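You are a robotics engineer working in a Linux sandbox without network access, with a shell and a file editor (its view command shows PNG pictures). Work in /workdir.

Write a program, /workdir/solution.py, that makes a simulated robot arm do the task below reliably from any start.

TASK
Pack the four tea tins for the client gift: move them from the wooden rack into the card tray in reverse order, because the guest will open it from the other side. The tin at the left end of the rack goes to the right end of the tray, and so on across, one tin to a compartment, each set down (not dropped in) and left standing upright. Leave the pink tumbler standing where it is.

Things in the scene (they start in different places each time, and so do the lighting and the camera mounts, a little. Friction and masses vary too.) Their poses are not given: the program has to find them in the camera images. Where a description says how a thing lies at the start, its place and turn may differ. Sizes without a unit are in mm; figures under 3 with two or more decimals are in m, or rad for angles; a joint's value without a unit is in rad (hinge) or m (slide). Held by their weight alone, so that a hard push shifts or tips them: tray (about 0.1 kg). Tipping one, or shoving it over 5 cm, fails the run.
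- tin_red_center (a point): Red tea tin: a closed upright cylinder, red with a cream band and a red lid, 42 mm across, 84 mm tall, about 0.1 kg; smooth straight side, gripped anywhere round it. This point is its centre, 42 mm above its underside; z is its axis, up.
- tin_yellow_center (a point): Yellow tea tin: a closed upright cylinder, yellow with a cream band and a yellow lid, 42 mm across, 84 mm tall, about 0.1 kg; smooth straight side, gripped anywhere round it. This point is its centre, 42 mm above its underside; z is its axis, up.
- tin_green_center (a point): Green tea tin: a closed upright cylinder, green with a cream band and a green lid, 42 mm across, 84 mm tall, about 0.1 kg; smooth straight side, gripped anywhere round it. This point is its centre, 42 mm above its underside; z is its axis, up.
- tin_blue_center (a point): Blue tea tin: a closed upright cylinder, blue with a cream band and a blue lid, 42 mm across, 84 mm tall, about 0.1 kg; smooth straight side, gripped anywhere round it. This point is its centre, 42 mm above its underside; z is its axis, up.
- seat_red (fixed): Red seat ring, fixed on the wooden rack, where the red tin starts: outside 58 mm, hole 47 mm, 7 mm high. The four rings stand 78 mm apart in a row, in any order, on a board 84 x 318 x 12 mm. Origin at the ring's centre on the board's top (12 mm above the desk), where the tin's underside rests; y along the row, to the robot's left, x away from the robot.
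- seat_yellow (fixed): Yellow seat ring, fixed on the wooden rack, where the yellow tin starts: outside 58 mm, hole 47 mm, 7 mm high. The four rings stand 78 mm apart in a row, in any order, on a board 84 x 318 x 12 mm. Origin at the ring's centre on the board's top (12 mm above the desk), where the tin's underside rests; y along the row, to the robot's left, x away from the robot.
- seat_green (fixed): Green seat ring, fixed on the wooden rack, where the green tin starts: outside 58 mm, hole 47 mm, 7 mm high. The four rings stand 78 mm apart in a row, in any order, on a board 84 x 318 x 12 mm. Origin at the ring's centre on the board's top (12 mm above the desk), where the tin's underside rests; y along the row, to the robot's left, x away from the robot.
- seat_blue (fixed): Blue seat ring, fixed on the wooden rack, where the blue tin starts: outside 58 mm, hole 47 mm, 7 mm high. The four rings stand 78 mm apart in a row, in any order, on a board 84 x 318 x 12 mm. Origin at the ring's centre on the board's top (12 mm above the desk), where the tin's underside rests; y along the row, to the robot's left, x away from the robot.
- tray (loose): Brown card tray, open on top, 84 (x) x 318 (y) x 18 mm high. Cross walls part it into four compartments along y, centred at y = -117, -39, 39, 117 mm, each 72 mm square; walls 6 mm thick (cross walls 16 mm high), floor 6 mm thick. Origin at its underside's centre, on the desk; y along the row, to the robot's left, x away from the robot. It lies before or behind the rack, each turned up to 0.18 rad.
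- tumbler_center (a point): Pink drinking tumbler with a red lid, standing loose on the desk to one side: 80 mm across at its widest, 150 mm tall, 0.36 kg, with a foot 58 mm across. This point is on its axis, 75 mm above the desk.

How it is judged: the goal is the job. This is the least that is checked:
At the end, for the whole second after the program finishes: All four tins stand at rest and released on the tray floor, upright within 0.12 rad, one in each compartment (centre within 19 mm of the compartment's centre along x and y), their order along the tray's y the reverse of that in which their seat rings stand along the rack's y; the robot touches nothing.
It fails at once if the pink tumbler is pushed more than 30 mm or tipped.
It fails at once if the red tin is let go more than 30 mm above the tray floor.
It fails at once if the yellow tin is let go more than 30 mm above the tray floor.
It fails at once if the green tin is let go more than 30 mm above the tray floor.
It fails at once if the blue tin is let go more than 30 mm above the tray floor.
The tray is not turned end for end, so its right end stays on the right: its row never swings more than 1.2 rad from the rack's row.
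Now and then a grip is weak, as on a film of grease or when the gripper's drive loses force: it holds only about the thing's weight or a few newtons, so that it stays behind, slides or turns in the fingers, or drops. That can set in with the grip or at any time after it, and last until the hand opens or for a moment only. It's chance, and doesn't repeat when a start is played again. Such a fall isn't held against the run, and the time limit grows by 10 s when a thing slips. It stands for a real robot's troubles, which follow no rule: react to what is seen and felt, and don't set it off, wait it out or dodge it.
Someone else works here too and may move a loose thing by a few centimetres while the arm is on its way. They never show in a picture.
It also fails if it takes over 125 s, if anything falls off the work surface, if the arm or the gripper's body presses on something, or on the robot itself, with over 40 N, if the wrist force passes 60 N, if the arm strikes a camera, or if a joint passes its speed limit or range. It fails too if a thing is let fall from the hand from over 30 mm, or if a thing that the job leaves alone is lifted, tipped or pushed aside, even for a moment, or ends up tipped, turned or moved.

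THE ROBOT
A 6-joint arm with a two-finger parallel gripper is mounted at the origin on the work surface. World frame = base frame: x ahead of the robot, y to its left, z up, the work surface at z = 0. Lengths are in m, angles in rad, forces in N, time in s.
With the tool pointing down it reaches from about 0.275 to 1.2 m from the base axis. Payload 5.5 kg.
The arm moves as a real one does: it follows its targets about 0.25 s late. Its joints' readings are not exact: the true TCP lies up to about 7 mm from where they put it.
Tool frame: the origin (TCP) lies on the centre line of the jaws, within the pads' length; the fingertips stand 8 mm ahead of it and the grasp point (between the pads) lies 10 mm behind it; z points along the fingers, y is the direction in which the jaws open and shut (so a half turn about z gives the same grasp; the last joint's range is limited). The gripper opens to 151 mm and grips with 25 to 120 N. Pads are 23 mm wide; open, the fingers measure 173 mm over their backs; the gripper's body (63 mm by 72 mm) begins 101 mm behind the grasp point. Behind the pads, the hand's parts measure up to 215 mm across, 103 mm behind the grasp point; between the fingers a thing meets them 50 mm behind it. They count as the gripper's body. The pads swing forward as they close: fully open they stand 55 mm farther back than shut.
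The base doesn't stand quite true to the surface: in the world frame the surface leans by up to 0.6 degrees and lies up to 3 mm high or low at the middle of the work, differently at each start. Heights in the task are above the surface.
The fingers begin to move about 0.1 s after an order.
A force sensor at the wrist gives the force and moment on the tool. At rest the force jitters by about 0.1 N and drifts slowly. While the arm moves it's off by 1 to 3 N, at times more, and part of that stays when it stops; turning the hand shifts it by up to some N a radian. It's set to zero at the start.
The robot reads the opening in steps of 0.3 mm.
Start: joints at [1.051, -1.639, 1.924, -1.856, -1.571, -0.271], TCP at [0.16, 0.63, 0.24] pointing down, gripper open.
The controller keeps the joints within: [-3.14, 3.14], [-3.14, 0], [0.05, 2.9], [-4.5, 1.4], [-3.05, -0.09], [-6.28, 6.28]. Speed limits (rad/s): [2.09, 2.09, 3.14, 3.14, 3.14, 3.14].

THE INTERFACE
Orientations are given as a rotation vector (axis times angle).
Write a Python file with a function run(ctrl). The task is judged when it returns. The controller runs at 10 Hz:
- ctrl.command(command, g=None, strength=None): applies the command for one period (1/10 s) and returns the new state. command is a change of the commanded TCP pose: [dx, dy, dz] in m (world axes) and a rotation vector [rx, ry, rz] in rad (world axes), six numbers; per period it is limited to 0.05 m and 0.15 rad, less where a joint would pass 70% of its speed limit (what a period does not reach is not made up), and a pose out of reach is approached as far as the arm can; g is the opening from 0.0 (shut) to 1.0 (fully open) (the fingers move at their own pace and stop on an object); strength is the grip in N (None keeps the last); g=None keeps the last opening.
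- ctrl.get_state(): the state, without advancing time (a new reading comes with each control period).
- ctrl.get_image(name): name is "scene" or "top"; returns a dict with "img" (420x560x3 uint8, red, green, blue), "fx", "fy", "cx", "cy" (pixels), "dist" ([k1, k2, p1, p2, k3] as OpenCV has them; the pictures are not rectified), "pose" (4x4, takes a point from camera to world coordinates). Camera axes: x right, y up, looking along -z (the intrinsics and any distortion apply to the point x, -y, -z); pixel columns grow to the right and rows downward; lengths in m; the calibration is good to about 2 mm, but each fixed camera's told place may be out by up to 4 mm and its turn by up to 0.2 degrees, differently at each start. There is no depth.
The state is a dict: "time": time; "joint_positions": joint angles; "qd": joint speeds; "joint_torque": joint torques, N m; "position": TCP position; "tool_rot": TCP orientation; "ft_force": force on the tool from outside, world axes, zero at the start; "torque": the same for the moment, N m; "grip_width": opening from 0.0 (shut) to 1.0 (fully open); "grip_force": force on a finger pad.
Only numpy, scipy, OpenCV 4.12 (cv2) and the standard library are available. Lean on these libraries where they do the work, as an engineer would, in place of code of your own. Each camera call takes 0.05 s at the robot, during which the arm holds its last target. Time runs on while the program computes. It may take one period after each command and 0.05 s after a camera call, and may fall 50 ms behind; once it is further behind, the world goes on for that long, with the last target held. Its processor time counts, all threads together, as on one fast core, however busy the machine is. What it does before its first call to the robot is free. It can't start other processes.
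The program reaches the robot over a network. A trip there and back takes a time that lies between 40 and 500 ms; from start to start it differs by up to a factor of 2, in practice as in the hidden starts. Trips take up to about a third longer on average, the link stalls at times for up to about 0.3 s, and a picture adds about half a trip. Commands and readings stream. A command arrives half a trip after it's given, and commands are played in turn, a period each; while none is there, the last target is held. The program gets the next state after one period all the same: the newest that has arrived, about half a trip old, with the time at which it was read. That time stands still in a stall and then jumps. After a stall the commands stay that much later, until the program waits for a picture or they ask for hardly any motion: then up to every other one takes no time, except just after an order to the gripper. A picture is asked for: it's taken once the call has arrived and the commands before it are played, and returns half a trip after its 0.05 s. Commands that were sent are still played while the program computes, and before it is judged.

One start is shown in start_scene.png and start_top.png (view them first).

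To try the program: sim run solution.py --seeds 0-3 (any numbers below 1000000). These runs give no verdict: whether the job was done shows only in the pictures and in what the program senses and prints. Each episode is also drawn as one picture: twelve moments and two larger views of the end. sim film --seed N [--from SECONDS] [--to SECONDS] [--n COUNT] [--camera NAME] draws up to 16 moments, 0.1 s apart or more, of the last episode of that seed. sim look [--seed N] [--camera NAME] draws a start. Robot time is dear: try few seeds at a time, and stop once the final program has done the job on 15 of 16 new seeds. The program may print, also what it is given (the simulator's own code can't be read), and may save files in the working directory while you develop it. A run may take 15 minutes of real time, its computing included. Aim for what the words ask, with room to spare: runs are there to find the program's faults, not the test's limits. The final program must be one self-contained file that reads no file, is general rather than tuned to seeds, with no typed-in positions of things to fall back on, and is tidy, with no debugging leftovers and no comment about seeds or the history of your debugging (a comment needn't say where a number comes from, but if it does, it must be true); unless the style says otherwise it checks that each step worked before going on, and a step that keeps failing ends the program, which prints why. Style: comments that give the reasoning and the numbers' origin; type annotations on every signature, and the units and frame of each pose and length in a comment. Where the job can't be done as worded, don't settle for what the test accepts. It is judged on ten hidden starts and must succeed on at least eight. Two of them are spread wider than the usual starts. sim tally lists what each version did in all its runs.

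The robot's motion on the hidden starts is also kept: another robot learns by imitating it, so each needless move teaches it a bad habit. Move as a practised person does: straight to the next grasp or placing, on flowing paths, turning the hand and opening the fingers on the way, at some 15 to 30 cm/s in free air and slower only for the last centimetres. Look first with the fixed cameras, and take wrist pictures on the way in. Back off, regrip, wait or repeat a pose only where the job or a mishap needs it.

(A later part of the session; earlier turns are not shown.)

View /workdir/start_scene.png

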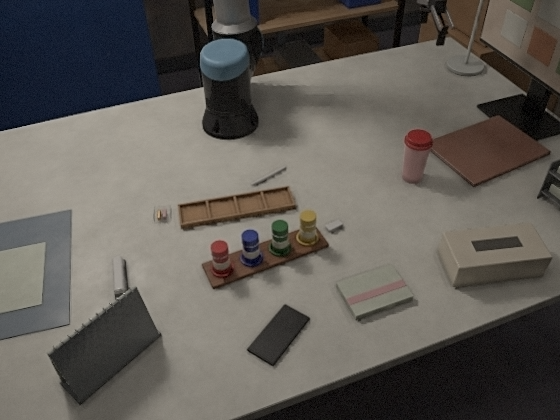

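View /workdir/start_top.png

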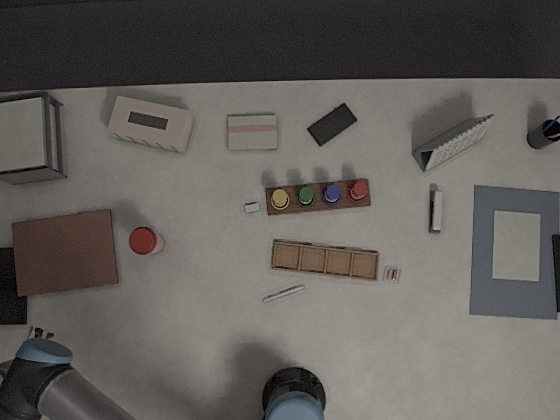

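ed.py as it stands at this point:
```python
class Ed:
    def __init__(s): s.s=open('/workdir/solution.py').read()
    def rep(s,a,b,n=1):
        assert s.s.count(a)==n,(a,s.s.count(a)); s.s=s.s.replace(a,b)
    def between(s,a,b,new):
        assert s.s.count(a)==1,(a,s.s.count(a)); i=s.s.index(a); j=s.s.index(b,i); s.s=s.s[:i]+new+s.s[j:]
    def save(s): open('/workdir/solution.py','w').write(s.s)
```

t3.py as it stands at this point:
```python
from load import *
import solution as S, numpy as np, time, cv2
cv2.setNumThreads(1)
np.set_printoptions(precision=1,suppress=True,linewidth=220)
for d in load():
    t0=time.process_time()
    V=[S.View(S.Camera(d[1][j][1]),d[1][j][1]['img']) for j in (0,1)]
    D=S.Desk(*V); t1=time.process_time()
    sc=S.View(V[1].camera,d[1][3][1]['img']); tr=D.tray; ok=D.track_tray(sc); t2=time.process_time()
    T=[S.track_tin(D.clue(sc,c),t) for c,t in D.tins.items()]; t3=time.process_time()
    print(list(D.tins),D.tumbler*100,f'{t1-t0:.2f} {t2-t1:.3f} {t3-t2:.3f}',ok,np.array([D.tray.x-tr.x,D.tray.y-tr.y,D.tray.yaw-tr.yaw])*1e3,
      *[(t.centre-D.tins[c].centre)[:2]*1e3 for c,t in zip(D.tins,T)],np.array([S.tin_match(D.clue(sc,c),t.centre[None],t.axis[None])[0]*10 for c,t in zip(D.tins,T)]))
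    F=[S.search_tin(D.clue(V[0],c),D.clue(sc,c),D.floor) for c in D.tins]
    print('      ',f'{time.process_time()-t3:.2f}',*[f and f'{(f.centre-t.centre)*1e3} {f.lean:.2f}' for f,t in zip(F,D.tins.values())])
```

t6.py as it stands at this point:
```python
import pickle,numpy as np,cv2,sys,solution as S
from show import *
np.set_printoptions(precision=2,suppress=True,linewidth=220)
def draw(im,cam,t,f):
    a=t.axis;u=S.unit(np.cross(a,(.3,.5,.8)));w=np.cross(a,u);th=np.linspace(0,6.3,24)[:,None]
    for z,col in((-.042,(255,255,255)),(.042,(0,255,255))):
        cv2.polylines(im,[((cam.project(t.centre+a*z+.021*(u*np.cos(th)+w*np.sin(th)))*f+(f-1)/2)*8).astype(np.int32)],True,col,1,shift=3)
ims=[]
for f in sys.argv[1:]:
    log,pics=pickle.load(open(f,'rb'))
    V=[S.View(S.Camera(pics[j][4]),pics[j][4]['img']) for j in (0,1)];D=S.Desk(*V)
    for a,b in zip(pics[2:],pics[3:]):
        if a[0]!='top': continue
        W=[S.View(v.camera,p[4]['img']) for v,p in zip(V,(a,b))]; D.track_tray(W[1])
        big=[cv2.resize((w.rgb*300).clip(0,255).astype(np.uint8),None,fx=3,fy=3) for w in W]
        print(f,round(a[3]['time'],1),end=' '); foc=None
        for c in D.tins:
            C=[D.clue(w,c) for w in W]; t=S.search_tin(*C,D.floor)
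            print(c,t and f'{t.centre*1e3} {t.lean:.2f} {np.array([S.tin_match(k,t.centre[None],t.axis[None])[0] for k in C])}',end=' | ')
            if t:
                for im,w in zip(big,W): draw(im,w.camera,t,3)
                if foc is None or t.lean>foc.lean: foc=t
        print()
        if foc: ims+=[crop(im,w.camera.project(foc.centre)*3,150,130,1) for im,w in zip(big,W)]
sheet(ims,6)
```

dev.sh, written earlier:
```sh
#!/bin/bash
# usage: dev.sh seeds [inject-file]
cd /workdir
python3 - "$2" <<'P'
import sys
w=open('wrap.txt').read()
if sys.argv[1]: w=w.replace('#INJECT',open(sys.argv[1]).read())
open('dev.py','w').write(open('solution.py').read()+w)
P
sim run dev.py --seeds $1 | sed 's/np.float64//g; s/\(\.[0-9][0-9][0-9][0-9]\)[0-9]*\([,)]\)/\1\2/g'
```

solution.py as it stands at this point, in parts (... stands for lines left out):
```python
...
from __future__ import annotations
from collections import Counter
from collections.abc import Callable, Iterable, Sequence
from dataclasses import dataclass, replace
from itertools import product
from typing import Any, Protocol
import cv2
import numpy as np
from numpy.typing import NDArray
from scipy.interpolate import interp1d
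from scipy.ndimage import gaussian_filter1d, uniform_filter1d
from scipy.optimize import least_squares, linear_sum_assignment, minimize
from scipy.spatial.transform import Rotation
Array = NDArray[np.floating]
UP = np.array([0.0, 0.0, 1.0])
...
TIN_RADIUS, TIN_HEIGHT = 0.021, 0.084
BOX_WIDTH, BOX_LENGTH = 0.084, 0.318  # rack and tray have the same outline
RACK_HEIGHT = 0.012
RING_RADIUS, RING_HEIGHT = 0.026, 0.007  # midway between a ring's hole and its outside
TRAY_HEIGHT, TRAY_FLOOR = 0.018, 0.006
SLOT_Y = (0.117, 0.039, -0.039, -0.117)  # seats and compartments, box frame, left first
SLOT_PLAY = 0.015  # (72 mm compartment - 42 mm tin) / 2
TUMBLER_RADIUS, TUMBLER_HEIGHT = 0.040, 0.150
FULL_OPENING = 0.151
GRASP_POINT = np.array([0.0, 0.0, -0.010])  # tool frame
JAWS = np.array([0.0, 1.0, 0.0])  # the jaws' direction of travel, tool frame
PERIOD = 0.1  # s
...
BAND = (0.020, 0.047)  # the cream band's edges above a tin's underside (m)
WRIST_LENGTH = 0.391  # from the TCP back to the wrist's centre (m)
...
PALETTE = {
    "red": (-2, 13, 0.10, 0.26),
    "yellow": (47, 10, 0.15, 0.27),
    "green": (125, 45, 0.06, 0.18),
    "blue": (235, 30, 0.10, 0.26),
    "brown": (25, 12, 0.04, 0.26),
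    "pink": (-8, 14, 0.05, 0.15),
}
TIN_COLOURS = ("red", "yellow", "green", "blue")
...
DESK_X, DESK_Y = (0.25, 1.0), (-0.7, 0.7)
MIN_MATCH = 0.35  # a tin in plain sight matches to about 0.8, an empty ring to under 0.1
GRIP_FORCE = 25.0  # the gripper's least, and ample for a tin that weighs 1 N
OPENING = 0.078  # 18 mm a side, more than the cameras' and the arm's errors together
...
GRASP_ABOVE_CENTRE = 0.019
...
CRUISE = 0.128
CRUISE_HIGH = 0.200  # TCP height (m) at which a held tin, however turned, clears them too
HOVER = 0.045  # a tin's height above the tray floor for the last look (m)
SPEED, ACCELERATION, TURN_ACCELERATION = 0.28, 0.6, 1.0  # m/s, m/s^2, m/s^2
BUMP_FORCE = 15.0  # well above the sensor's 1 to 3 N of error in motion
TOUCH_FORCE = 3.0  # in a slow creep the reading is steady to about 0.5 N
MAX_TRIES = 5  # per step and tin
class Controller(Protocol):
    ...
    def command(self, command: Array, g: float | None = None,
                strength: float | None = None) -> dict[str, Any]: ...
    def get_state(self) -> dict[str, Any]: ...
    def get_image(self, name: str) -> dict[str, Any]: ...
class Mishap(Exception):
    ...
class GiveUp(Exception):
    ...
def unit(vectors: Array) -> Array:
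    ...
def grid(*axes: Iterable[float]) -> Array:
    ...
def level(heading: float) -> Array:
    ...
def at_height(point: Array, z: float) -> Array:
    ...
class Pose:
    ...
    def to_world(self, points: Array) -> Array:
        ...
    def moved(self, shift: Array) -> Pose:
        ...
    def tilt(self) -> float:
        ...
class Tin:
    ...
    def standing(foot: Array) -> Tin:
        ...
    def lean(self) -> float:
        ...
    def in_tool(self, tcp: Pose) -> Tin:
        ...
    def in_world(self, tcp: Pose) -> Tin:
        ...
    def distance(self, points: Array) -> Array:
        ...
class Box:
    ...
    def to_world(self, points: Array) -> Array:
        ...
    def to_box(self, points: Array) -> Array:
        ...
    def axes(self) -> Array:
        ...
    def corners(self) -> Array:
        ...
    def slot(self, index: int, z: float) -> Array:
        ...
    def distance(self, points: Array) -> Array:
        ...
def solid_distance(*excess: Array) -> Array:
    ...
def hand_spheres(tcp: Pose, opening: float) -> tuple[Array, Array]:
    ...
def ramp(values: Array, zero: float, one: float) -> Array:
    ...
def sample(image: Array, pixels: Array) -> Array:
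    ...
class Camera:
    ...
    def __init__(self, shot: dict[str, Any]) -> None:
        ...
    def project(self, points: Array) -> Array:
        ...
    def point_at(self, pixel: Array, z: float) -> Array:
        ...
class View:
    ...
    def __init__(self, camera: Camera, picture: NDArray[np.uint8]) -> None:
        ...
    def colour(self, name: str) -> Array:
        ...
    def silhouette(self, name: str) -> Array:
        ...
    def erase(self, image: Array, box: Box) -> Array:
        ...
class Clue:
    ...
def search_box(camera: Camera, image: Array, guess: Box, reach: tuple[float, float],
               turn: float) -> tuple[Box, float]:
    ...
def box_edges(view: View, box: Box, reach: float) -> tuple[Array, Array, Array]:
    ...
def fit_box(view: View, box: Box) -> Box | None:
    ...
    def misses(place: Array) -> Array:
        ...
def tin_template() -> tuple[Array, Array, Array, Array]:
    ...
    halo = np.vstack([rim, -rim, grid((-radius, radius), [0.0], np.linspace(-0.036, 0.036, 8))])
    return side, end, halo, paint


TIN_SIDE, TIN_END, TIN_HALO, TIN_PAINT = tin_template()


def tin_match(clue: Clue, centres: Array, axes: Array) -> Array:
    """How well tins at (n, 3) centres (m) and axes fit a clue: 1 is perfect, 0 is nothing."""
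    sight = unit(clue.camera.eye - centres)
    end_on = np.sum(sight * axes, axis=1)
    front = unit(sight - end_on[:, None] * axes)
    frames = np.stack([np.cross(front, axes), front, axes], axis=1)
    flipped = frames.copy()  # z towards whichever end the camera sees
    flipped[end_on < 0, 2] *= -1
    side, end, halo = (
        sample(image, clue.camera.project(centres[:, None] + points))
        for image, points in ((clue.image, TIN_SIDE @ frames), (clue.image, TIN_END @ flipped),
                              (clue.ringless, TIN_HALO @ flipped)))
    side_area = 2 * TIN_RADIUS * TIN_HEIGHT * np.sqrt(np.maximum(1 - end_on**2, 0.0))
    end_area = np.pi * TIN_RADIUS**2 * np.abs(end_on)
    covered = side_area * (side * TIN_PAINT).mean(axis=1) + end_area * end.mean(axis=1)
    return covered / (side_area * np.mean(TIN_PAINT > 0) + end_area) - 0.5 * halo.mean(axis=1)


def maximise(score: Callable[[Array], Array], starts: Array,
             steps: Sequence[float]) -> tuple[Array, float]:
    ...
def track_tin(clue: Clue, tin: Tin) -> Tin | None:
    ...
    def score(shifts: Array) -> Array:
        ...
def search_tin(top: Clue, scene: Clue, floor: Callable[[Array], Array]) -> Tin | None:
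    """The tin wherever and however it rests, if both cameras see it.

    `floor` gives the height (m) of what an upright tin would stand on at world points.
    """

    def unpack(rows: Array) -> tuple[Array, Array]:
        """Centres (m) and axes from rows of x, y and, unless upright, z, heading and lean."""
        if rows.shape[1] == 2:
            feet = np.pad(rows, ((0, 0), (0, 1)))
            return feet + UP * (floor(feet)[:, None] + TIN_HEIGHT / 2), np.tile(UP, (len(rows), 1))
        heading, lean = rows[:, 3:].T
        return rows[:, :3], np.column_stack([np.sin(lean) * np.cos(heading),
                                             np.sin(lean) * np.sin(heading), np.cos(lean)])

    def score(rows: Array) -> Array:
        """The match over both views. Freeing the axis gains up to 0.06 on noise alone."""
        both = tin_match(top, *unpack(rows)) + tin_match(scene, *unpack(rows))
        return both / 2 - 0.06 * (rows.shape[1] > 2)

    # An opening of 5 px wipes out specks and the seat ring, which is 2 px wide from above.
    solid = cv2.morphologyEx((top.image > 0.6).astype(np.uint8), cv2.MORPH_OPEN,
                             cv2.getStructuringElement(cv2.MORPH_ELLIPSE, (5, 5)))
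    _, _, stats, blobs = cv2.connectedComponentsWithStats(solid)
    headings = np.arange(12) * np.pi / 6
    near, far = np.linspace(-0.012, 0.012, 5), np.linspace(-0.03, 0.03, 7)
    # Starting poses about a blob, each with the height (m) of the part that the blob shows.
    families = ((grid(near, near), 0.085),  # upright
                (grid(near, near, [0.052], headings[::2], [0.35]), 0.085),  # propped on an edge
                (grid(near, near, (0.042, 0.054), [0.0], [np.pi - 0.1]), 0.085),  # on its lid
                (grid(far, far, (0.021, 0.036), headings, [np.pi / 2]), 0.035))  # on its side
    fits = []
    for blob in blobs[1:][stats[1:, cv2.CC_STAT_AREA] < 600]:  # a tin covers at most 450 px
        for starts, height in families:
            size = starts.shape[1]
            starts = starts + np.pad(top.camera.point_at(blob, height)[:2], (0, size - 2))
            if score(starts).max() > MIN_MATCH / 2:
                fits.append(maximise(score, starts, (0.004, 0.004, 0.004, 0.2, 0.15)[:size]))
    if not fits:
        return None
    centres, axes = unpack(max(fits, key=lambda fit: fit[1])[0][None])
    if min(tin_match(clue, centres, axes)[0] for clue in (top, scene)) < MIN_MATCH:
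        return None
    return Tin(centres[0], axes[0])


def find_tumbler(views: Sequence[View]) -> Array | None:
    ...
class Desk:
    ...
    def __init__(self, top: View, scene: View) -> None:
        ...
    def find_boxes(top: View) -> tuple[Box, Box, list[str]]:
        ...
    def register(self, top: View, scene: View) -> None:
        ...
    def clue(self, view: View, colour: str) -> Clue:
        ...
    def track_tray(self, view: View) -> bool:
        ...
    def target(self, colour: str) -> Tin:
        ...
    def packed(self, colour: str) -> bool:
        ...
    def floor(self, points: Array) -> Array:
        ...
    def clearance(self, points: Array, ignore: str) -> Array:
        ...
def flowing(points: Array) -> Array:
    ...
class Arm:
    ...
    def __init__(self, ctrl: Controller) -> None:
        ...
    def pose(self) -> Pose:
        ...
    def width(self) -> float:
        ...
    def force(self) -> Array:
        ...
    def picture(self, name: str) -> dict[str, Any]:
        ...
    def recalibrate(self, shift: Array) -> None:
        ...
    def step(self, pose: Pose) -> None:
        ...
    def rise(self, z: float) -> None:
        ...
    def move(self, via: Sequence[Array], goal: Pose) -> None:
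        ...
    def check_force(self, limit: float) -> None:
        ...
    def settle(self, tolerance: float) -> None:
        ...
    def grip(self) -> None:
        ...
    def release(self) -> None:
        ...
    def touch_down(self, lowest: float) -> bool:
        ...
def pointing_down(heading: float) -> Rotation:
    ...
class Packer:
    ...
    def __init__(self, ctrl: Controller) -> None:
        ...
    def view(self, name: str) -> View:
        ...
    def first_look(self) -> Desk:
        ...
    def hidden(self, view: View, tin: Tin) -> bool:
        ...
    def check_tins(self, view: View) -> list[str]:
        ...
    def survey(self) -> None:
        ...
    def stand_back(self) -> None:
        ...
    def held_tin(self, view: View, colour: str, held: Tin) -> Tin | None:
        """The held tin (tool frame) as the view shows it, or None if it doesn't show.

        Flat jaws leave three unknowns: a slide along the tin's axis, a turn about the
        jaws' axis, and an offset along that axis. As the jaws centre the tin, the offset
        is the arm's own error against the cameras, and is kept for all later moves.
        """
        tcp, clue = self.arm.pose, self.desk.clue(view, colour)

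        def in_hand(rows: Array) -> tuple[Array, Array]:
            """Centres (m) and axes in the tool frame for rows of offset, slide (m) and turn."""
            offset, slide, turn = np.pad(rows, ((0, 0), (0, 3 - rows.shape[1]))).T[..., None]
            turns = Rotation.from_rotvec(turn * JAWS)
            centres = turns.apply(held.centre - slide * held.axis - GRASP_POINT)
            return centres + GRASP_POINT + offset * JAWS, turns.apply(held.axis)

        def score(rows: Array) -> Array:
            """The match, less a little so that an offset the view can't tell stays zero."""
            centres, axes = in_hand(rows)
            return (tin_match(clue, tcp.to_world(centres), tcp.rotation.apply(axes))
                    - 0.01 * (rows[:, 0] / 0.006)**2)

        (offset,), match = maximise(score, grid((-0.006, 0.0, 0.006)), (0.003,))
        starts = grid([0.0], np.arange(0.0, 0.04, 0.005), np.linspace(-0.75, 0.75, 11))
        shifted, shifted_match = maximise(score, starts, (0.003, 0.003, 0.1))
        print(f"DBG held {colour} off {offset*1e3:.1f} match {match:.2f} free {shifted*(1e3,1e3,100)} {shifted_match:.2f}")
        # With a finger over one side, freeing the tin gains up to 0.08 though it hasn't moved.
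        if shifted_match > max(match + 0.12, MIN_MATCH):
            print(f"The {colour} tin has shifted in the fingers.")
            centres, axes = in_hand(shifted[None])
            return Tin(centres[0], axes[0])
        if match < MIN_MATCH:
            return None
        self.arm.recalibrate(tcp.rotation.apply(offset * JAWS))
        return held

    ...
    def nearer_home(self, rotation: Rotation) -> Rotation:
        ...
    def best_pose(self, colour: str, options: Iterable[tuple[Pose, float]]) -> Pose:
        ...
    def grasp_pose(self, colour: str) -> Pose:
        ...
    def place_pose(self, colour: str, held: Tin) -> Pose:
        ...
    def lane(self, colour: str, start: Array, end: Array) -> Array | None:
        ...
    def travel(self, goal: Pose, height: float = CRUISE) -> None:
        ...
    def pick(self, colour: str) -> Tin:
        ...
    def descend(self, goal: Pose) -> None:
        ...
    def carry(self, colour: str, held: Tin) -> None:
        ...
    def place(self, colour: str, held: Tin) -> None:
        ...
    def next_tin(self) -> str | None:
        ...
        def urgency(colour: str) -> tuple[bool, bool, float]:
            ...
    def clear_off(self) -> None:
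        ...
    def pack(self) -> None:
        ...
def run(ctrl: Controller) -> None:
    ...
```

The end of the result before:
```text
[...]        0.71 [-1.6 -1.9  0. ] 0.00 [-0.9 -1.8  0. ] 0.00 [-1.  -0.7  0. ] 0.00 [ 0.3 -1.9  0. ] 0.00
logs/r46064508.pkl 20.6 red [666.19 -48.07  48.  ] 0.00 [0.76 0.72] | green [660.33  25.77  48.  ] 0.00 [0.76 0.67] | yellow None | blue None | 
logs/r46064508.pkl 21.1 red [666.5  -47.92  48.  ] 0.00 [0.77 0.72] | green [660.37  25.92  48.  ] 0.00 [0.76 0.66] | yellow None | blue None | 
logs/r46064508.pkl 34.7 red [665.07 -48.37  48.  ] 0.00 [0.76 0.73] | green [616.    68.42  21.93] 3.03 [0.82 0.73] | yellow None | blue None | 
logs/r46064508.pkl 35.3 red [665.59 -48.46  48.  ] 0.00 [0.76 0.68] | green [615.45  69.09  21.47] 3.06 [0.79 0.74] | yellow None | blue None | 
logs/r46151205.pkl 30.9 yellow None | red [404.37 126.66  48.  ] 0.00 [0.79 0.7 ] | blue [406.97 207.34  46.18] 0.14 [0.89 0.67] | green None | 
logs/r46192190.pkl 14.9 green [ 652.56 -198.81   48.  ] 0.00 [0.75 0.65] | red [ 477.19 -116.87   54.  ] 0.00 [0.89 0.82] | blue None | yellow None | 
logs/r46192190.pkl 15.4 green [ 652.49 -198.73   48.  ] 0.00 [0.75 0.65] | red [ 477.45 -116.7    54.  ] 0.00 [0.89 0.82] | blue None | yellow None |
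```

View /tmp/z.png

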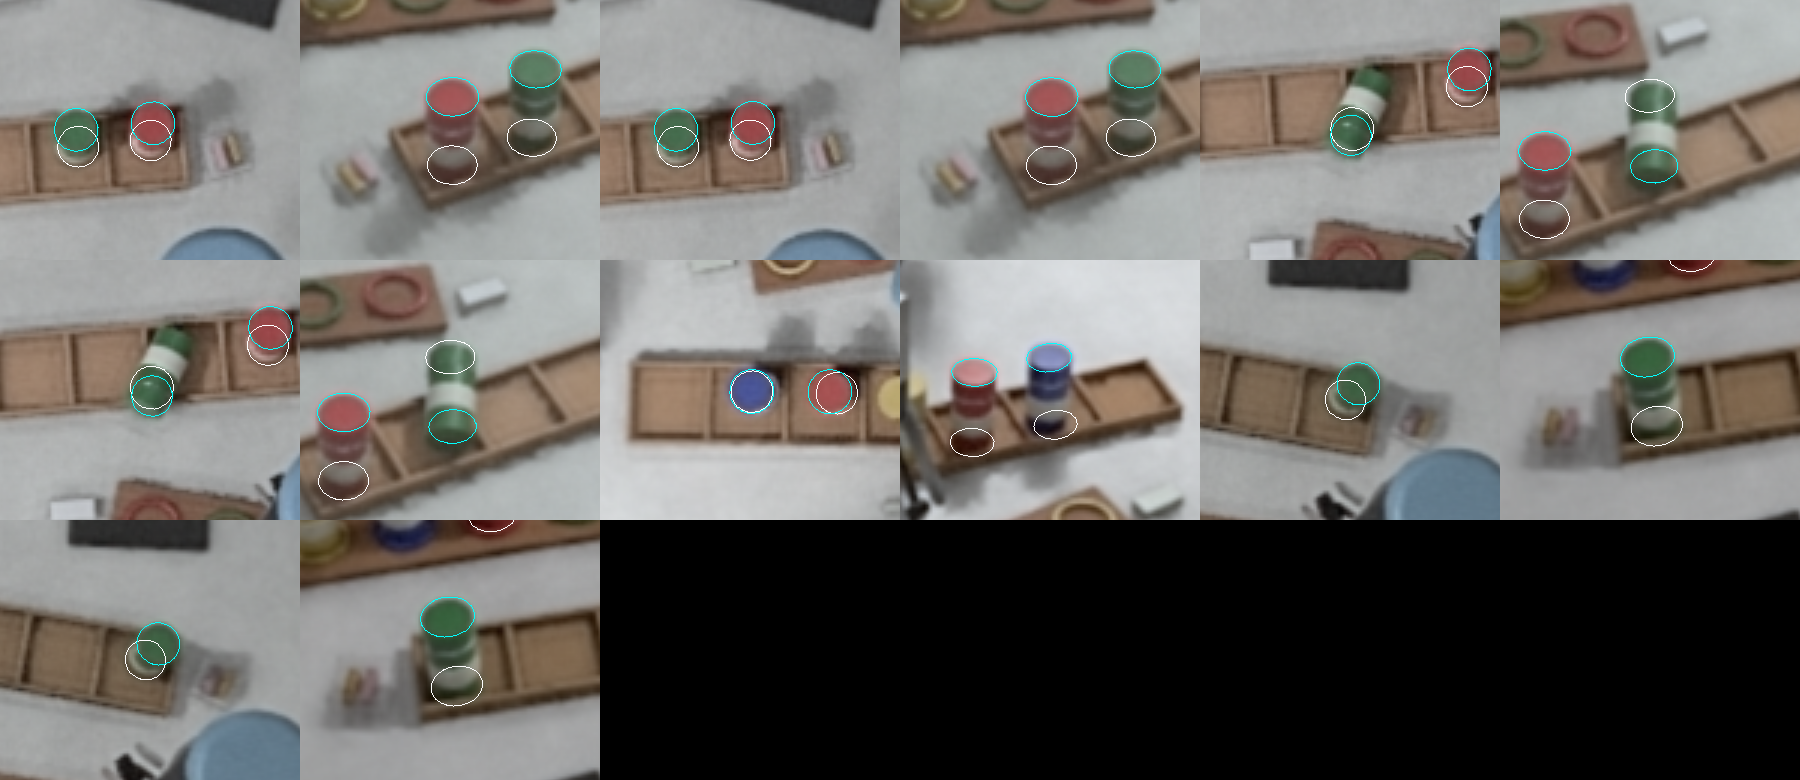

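```bash
cd /workdir; python3 - <<'E'
from ed import Ed
e=Ed()
e.rep('''    side_area = 2 * TIN_RADIUS * TIN_HEIGHT * np.sqrt(np.maximum(1 - end_on**2, 0.0))
    end_area = np.pi * TIN_RADIUS**2 * np.abs(end_on)
''','''    side_area, end_area = tin_areas(clue.camera, centres, axes)
''')
e.rep('''def tin_match(''','''def tin_areas(camera: Camera, centres: Array, axes: Array) -> tuple[Array, Array]:
    """The areas (m^2) that the side and the end of each tin present to a camera."""
    end_on = np.abs(np.sum(unit(camera.eye - centres) * axes, axis=1))
    return (2 * TIN_RADIUS * TIN_HEIGHT * np.sqrt(np.maximum(1 - end_on**2, 0.0)),
            np.pi * TIN_RADIUS**2 * end_on)


def tin_match(''')
e.between('''        """The match over both views. Freeing''','    # An opening of 5','''        """How much colour a pose explains in both views, in whole tins seen from the side."""
        centres, axes = unpack(rows)
        explained = sum((tin_match(clue, centres, axes) - MIN_MATCH)
                        * np.add(*tin_areas(clue.camera, centres, axes)) for clue in (top, scene))
        upright = np.abs(axes[:, 2])
        lowest = centres[:, 2] - TIN_HEIGHT / 2 * upright - TIN_RADIUS * np.sqrt(1 - upright**2)
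        # A tin neither sinks into the desk nor floats above the walls. Freeing its axis
        # gains a little on noise alone, and no edge here props it at less than 0.17 rad.
        doubt = ramp(lowest, -0.003, -0.02) + ramp(lowest, 0.022, 0.04)
        if rows.shape[1] > 2:
            doubt += 0.06 + 0.3 * ramp(np.arccos(axes[:, 2]), 0.2, 0.1)
        return explained / (2 * TIN_RADIUS * TIN_HEIGHT) - doubt

''')
e.rep("if score(starts).max() > MIN_MATCH / 2:","if score(starts).max() > -0.2:  # an empty patch of desk scores about -0.7")
e.rep("np.arange(0.0, 0.04, 0.005), np.lin","np.arange(-0.01, 0.04, 0.005), np.lin")
e.save()
E
python3 t3.py | grep -v '^\[' ; python3 t6.py logs/r46064508.pkl logs/r46151205.pkl logs/r46192190.pkl; ./dev.sh 0-3
```

View /tmp/z.png

```text
       0.90 [-0.6  0.7  0. ] 0.00 [-1.3 -1.8  0. ] 0.00 [-0.1 -0.7  0. ] 0.00 [-0.4 -1.7  0. ] 0.00
       0.71 [-12.    3.2  -8.8] 0.31 [ 0.  -0.9  0. ] 0.00 [ 0.1 -1.5  0. ] 0.00 [1.1 0.4 0. ] 0.00
       0.81 [-0.9 -0.1  0. ] 0.00 [-0.3  0.3  0. ] 0.00 [ 0.6 -0.1  0. ] 0.00 [1.  0.3 0. ] 0.00
       0.73 [-1.3 -0.7  0. ] 0.00 [-1.2  0.4  0. ] 0.00 [-0.2 -0.2  0. ] 0.00 [0.5 1.1 0. ] 0.00
       0.90 [-1.1  1.1  0. ] 0.00 [-1.7  0.6  0. ] 0.00 [-1.3 -0.6  0. ] 0.00 [-1.6  0.8  0. ] 0.00
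       0.70 [-2.4 -0.1  0. ] 0.00 [-1.6  0.3  0. ] 0.00 [-15.    2.3  -9. ] 0.30 [-1.5  0.2  0. ] 0.00
       0.70 [-1.1 -0.6  0. ] 0.00 [-0.6 -0.6  0. ] 0.00 [-0.7  0.9  0. ] 0.00 [-1.3 -0.4  0. ] 0.00
       0.73 [-1.7  0.8  0. ] 0.00 [-1.1 -1.2  0. ] 0.00 [-0.2  0.4  0. ] 0.00 [ 1.8 -0.   0. ] 0.00
       1.73 [ 0.8 -1.5  0. ] 0.00 [ 0.7 -2.   0. ] 0.00 [-0.9 -0.9  0. ] 0.00 [ 0.  -0.2  0. ] 0.00
       1.24 [-0.1  0.1  0. ] 0.00 [-0.5 -0.8  0. ] 0.00 [-1.7  0.2  0. ] 0.00 [-0.2  0.3  0. ] 0.00
       0.96 [-3.8  1.3  0. ] 0.00 [-1.3  0.5  0. ] 0.00 [-0.9  0.7  0. ] 0.00 [-0.3 -0.3  0. ] 0.00
       1.08 [-1.  -0.8  0. ] 0.00 [-1.8  1.6  0. ] 0.00 [-1.4 -1.2  0. ] 0.00 [-1.2  0.5  0. ] 0.00
       0.75 [-0.5  0.2  0. ] 0.00 [-1.6 -0.1  0. ] 0.00 [ 0.2 -1.1  0. ] 0.00 [-0.3  1.3  0. ] 0.00
       0.94 [-1.1 -1.7  0. ] 0.00 [-1.7  0.   0. ] 0.00 [-2.2 -1.   0. ] 0.00 [-2.3  0.1  0. ] 0.00
       0.76 [-0.6 -0.1  0. ] 0.00 [-0.7  0.6  0. ] 0.00 [-1.   1.7  0. ] 0.00 [-0.4 -0.8  0. ] 0.00
       0.78 [-1.7 -1.2  0. ] 0.00 [-1.  -1.2  0. ] 0.00 [-0.6 -0.7  0. ] 0.00 [-9.3  0.6 -6.1] 0.27
logs/r46064508.pkl 20.6 red [666.3  -48.26  48.  ] 0.00 [0.76 0.72] | green [661.12  26.01  48.  ] 0.00 [0.76 0.67] | yellow None | blue None | 
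logs/r46064508.pkl 21.1 red [666.4  -48.08  48.  ] 0.00 [0.77 0.73] | green [660.8   25.85  48.  ] 0.00 [0.76 0.66] | yellow None | blue None | 
logs/r46064508.pkl 34.7 red [665.26 -48.75  48.  ] 0.00 [0.76 0.73] | green [632.96  60.64  35.66] 1.42 [0.72 0.73] | yellow None | blue None | 
logs/r46064508.pkl 35.3 red [666.29 -48.78  48.  ] 0.00 [0.75 0.68] | green [632.98  60.53  36.08] 1.45 [0.72 0.74] | yellow None | blue None | 
logs/r46151205.pkl 30.9 yellow [395.51  62.19  44.3 ] 3.05 [0.74 0.36] | red [403.9  126.89  48.  ] 0.00 [0.79 0.7 ] | blue [407.59 203.61  48.  ] 0.00 [0.77 0.67] | green None | 
logs/r46192190.pkl 14.9 green [ 653.14 -199.23   48.  ] 0.00 [0.75 0.65] | red [ 477.62 -117.24   54.  ] 0.00 [0.88 0.83] | blue None | yellow None | 
logs/r46192190.pkl 15.4 green [ 652.86 -198.84   48.  ] 0.00 [0.74 0.65] | red [ 477.54 -117.15   54.  ] 0.00 [0.88 0.82] | blue None | yellow None | 
seed 0: ran (36.08 s, 0.33 s of it while the program computed)
  peaks (forces smoothed over 0.04 s; joint_speed as a share of its limit): {'wrist_N': 18.95, 'joint_speed': 0.28}
  printed:
    7.4 DBG held red off -4.0 match 0.70 free [-3.3  1.7 13.6] 0.74
    7.4 DBG goal [657.8 -42.9  57. ] tray Box(x=(0.6477), y=(0.0736), yaw=(0.0859), height=0.018) off [-3.5 -2.   0. ]
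    9.2 DBG felt True dz 0.5
    14.9 DBG held green off -1.6 match 0.65 free [-0.8  5.3 22.1] 0.74
    14.9 DBG goal [650.7  34.8  57. ] tray Box(x=(0.6474), y=(0.0737), yaw=(0.0840), height=0.018) off [-4.9 -2.8  0. ]
    16.9 DBG felt True dz 0.4
    23.2 DBG held yellow off 2.4 match 0.72 free [0.6 2.8 9.1] 0.74
    23.2 DBG goal [643.8 112.7  57. ] tray Box(x=(0.6471), y=(0.0738), yaw=(0.0855), height=0.018) off [-2.8 -1.6  0. ]
    24.6 DBG felt True dz 2.2
    32.2 DBG held blue off 2.1 match 0.71 free [ 1.4  4.  17.1] 0.75
    32.2 DBG goal [636.5 190.1  57. ] tray Box(x=(0.6469), y=(0.0735), yaw=(0.0895), height=0.018) off [-1.  -0.6  0. ]
    33.4 DBG felt True dz 2.8
    34.7 All four tins are seen standing in the tray, in reverse order.
    34.7 /workdir/logs/r49171010.pkl
seed 1: ran (37.43 s, 0.31 s of it while the program computed)
  peaks (forces smoothed over 0.04 s; joint_speed as a share of its limit): {'wrist_N': 14.26, 'joint_speed': 0.25}
  printed:
    7.7 DBG held yellow off -3.8 match 0.65 free [-6.4  3.3  9.3] 0.68
    7.7 DBG goal [392.4  59.3  57. ] tray Box(x=(0.3963), y=(0.1761), yaw=(-0.0341), height=0.018) off [-3.5 -1.4  0. ]
    9.5 DBG felt True dz 1.0
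    15.4 DBG held red off -2.4 match 0.71 free [-4.7  3.5 10.5] 0.74
    15.4 DBG goal [394.6 137.2  57. ] tray Box(x=(0.3960), y=(0.1761), yaw=(-0.0372), height=0.018) off [-5.8 -2.3  0. ]
    17.2 DBG felt True dz 1.0
    23.5 DBG held blue off 1.1 match 0.75 free [-2.1  3.7  8.7] 0.77
    23.5 DBG goal [397.2 215.1  57. ] tray Box(x=(0.3957), y=(0.1760), yaw=(-0.0369), height=0.018) off [-4.7 -1.8  0. ]
    25.3 DBG felt True dz 1.0
    33.0 DBG held green off -0.1 match 0.65 free [-1.8  3.4 17.1] 0.72
    33.0 DBG goal [399.3 293.3  57. ] tray Box(x=(0.3956), y=(0.1763), yaw=(-0.0315), height=0.018) off [-4.8 -1.9  0. ]
    34.8 DBG felt True dz 0.8
    36.1 All four tins are seen standing in the tray, in reverse order.
    36.1 /workdir/logs/r49167963.pkl
seed 2: ran (35.79 s, 0.27 s of it while the program computed)
  peaks (forces smoothed over 0.04 s; joint_speed as a share of its limit): {'wrist_N': 19.16, 'joint_speed': 0.29}
  printed:
    8.0 DBG held green off -0.6 match 0.61 free [-1.1  3.8 16.7] 0.69
    8.0 DBG goal [ 641.7 -188.5   57. ] tray Box(x=(0.6596), y=(-0.0729), yaw=(-0.1545), height=0.018) off [-0.5 -0.3  0. ]
    9.9 DBG felt True dz 0.2
    15.9 DBG held blue off -1.0 match 0.75 free [-1.3  4.  13.7] 0.80
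    15.9 DBG goal [665.7 -34.1  57. ] tray Box(x=(0.6598), y=(-0.0726), yaw=(-0.1510), height=0.018) off [-1.3 -0.9  0. ]
    17.2 DBG felt True dz 2.5
    22.9 DBG held red off 0.6 match 0.70 free [-0.6  3.3 18.9] 0.80
    22.9 DBG goal [ 653.4 -111.2   57. ] tray Box(x=(0.6594), y=(-0.0726), yaw=(-0.1539), height=0.018) off [-0.8 -0.6  0. ]
    24.6 DBG felt True dz 1.4
    32.1 DBG held yellow off 0.9 match 0.74 free [0.1 4.3 7.6] 0.77
    32.1 DBG goal [676.8  43.3  57. ] tray Box(x=(0.6594), y=(-0.0724), yaw=(-0.1488), height=0.018) off [-0.1 -0.1 -0. ]
    33.2 DBG felt True dz 3.6
    34.4 All four tins are seen standing in the tray, in reverse order.
    34.5 /workdir/logs/r49157444.pkl
seed 3: ran (39.99 s, 0.28 s of it while the program computed)
  peaks (forces smoothed over 0.04 s; joint_speed as a share of its limit): {'wrist_N': 22.19, 'joint_speed': 0.27}
  printed:
    8.4 DBG held red off -5.6 match 0.54 free [ 2.9 -8.8  3.9] 0.63
    8.4 DBG goal [ 461.3 -143.3   57. ] tray Box(x=(0.4753), y=(-0.0271), yaw=(-0.1203), height=0.018) off [-5.2 -2.   0. ]
    11.4 DBG felt True dz -3.2
    17.7 DBG held green off -2.2 match 0.62 free [-4.1  3.8 20.3] 0.69
    17.7 DBG goal [488.4  89.9  57. ] tray Box(x=(0.4748), y=(-0.0262), yaw=(-0.1164), height=0.018) off [-7.3 -2.8  0. ]
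    20.2 DBG felt True dz -1.8
    26.0 DBG held blue off 0.0 match 0.58 free [-2.3  2.5 16. ] 0.64
    26.0 DBG goal [470.2 -65.6  57. ] tray Box(x=(0.4748), y=(-0.0268), yaw=(-0.1190), height=0.018) off [-7.3 -2.8  0. ]
    28.9 DBG felt True dz -3.0
    34.7 DBG held yellow off 0.4 match 0.55 free [-1.6  4.8 13.8] 0.61
    34.7 DBG goal [479.1  12.   57. ] tray Box(x=(0.4745), y=(-0.0266), yaw=(-0.1176), height=0.018) off [-6.9 -2.7  0. ]
    37.4 DBG felt True dz -2.3
    38.6 All four tins are seen standing in the tray, in reverse order.
    38.6 /workdir/logs/r49167347.pkl
seed 0 drawn, picture: /workdir/pics/film_25_0.png
seed 1 drawn, picture: /workdir/pics/film_25_1.png
seed 2 drawn, picture: /workdir/pics/film_25_2.png
seed 3 drawn, picture: /workdir/pics/film_25_3.png
4 run
```

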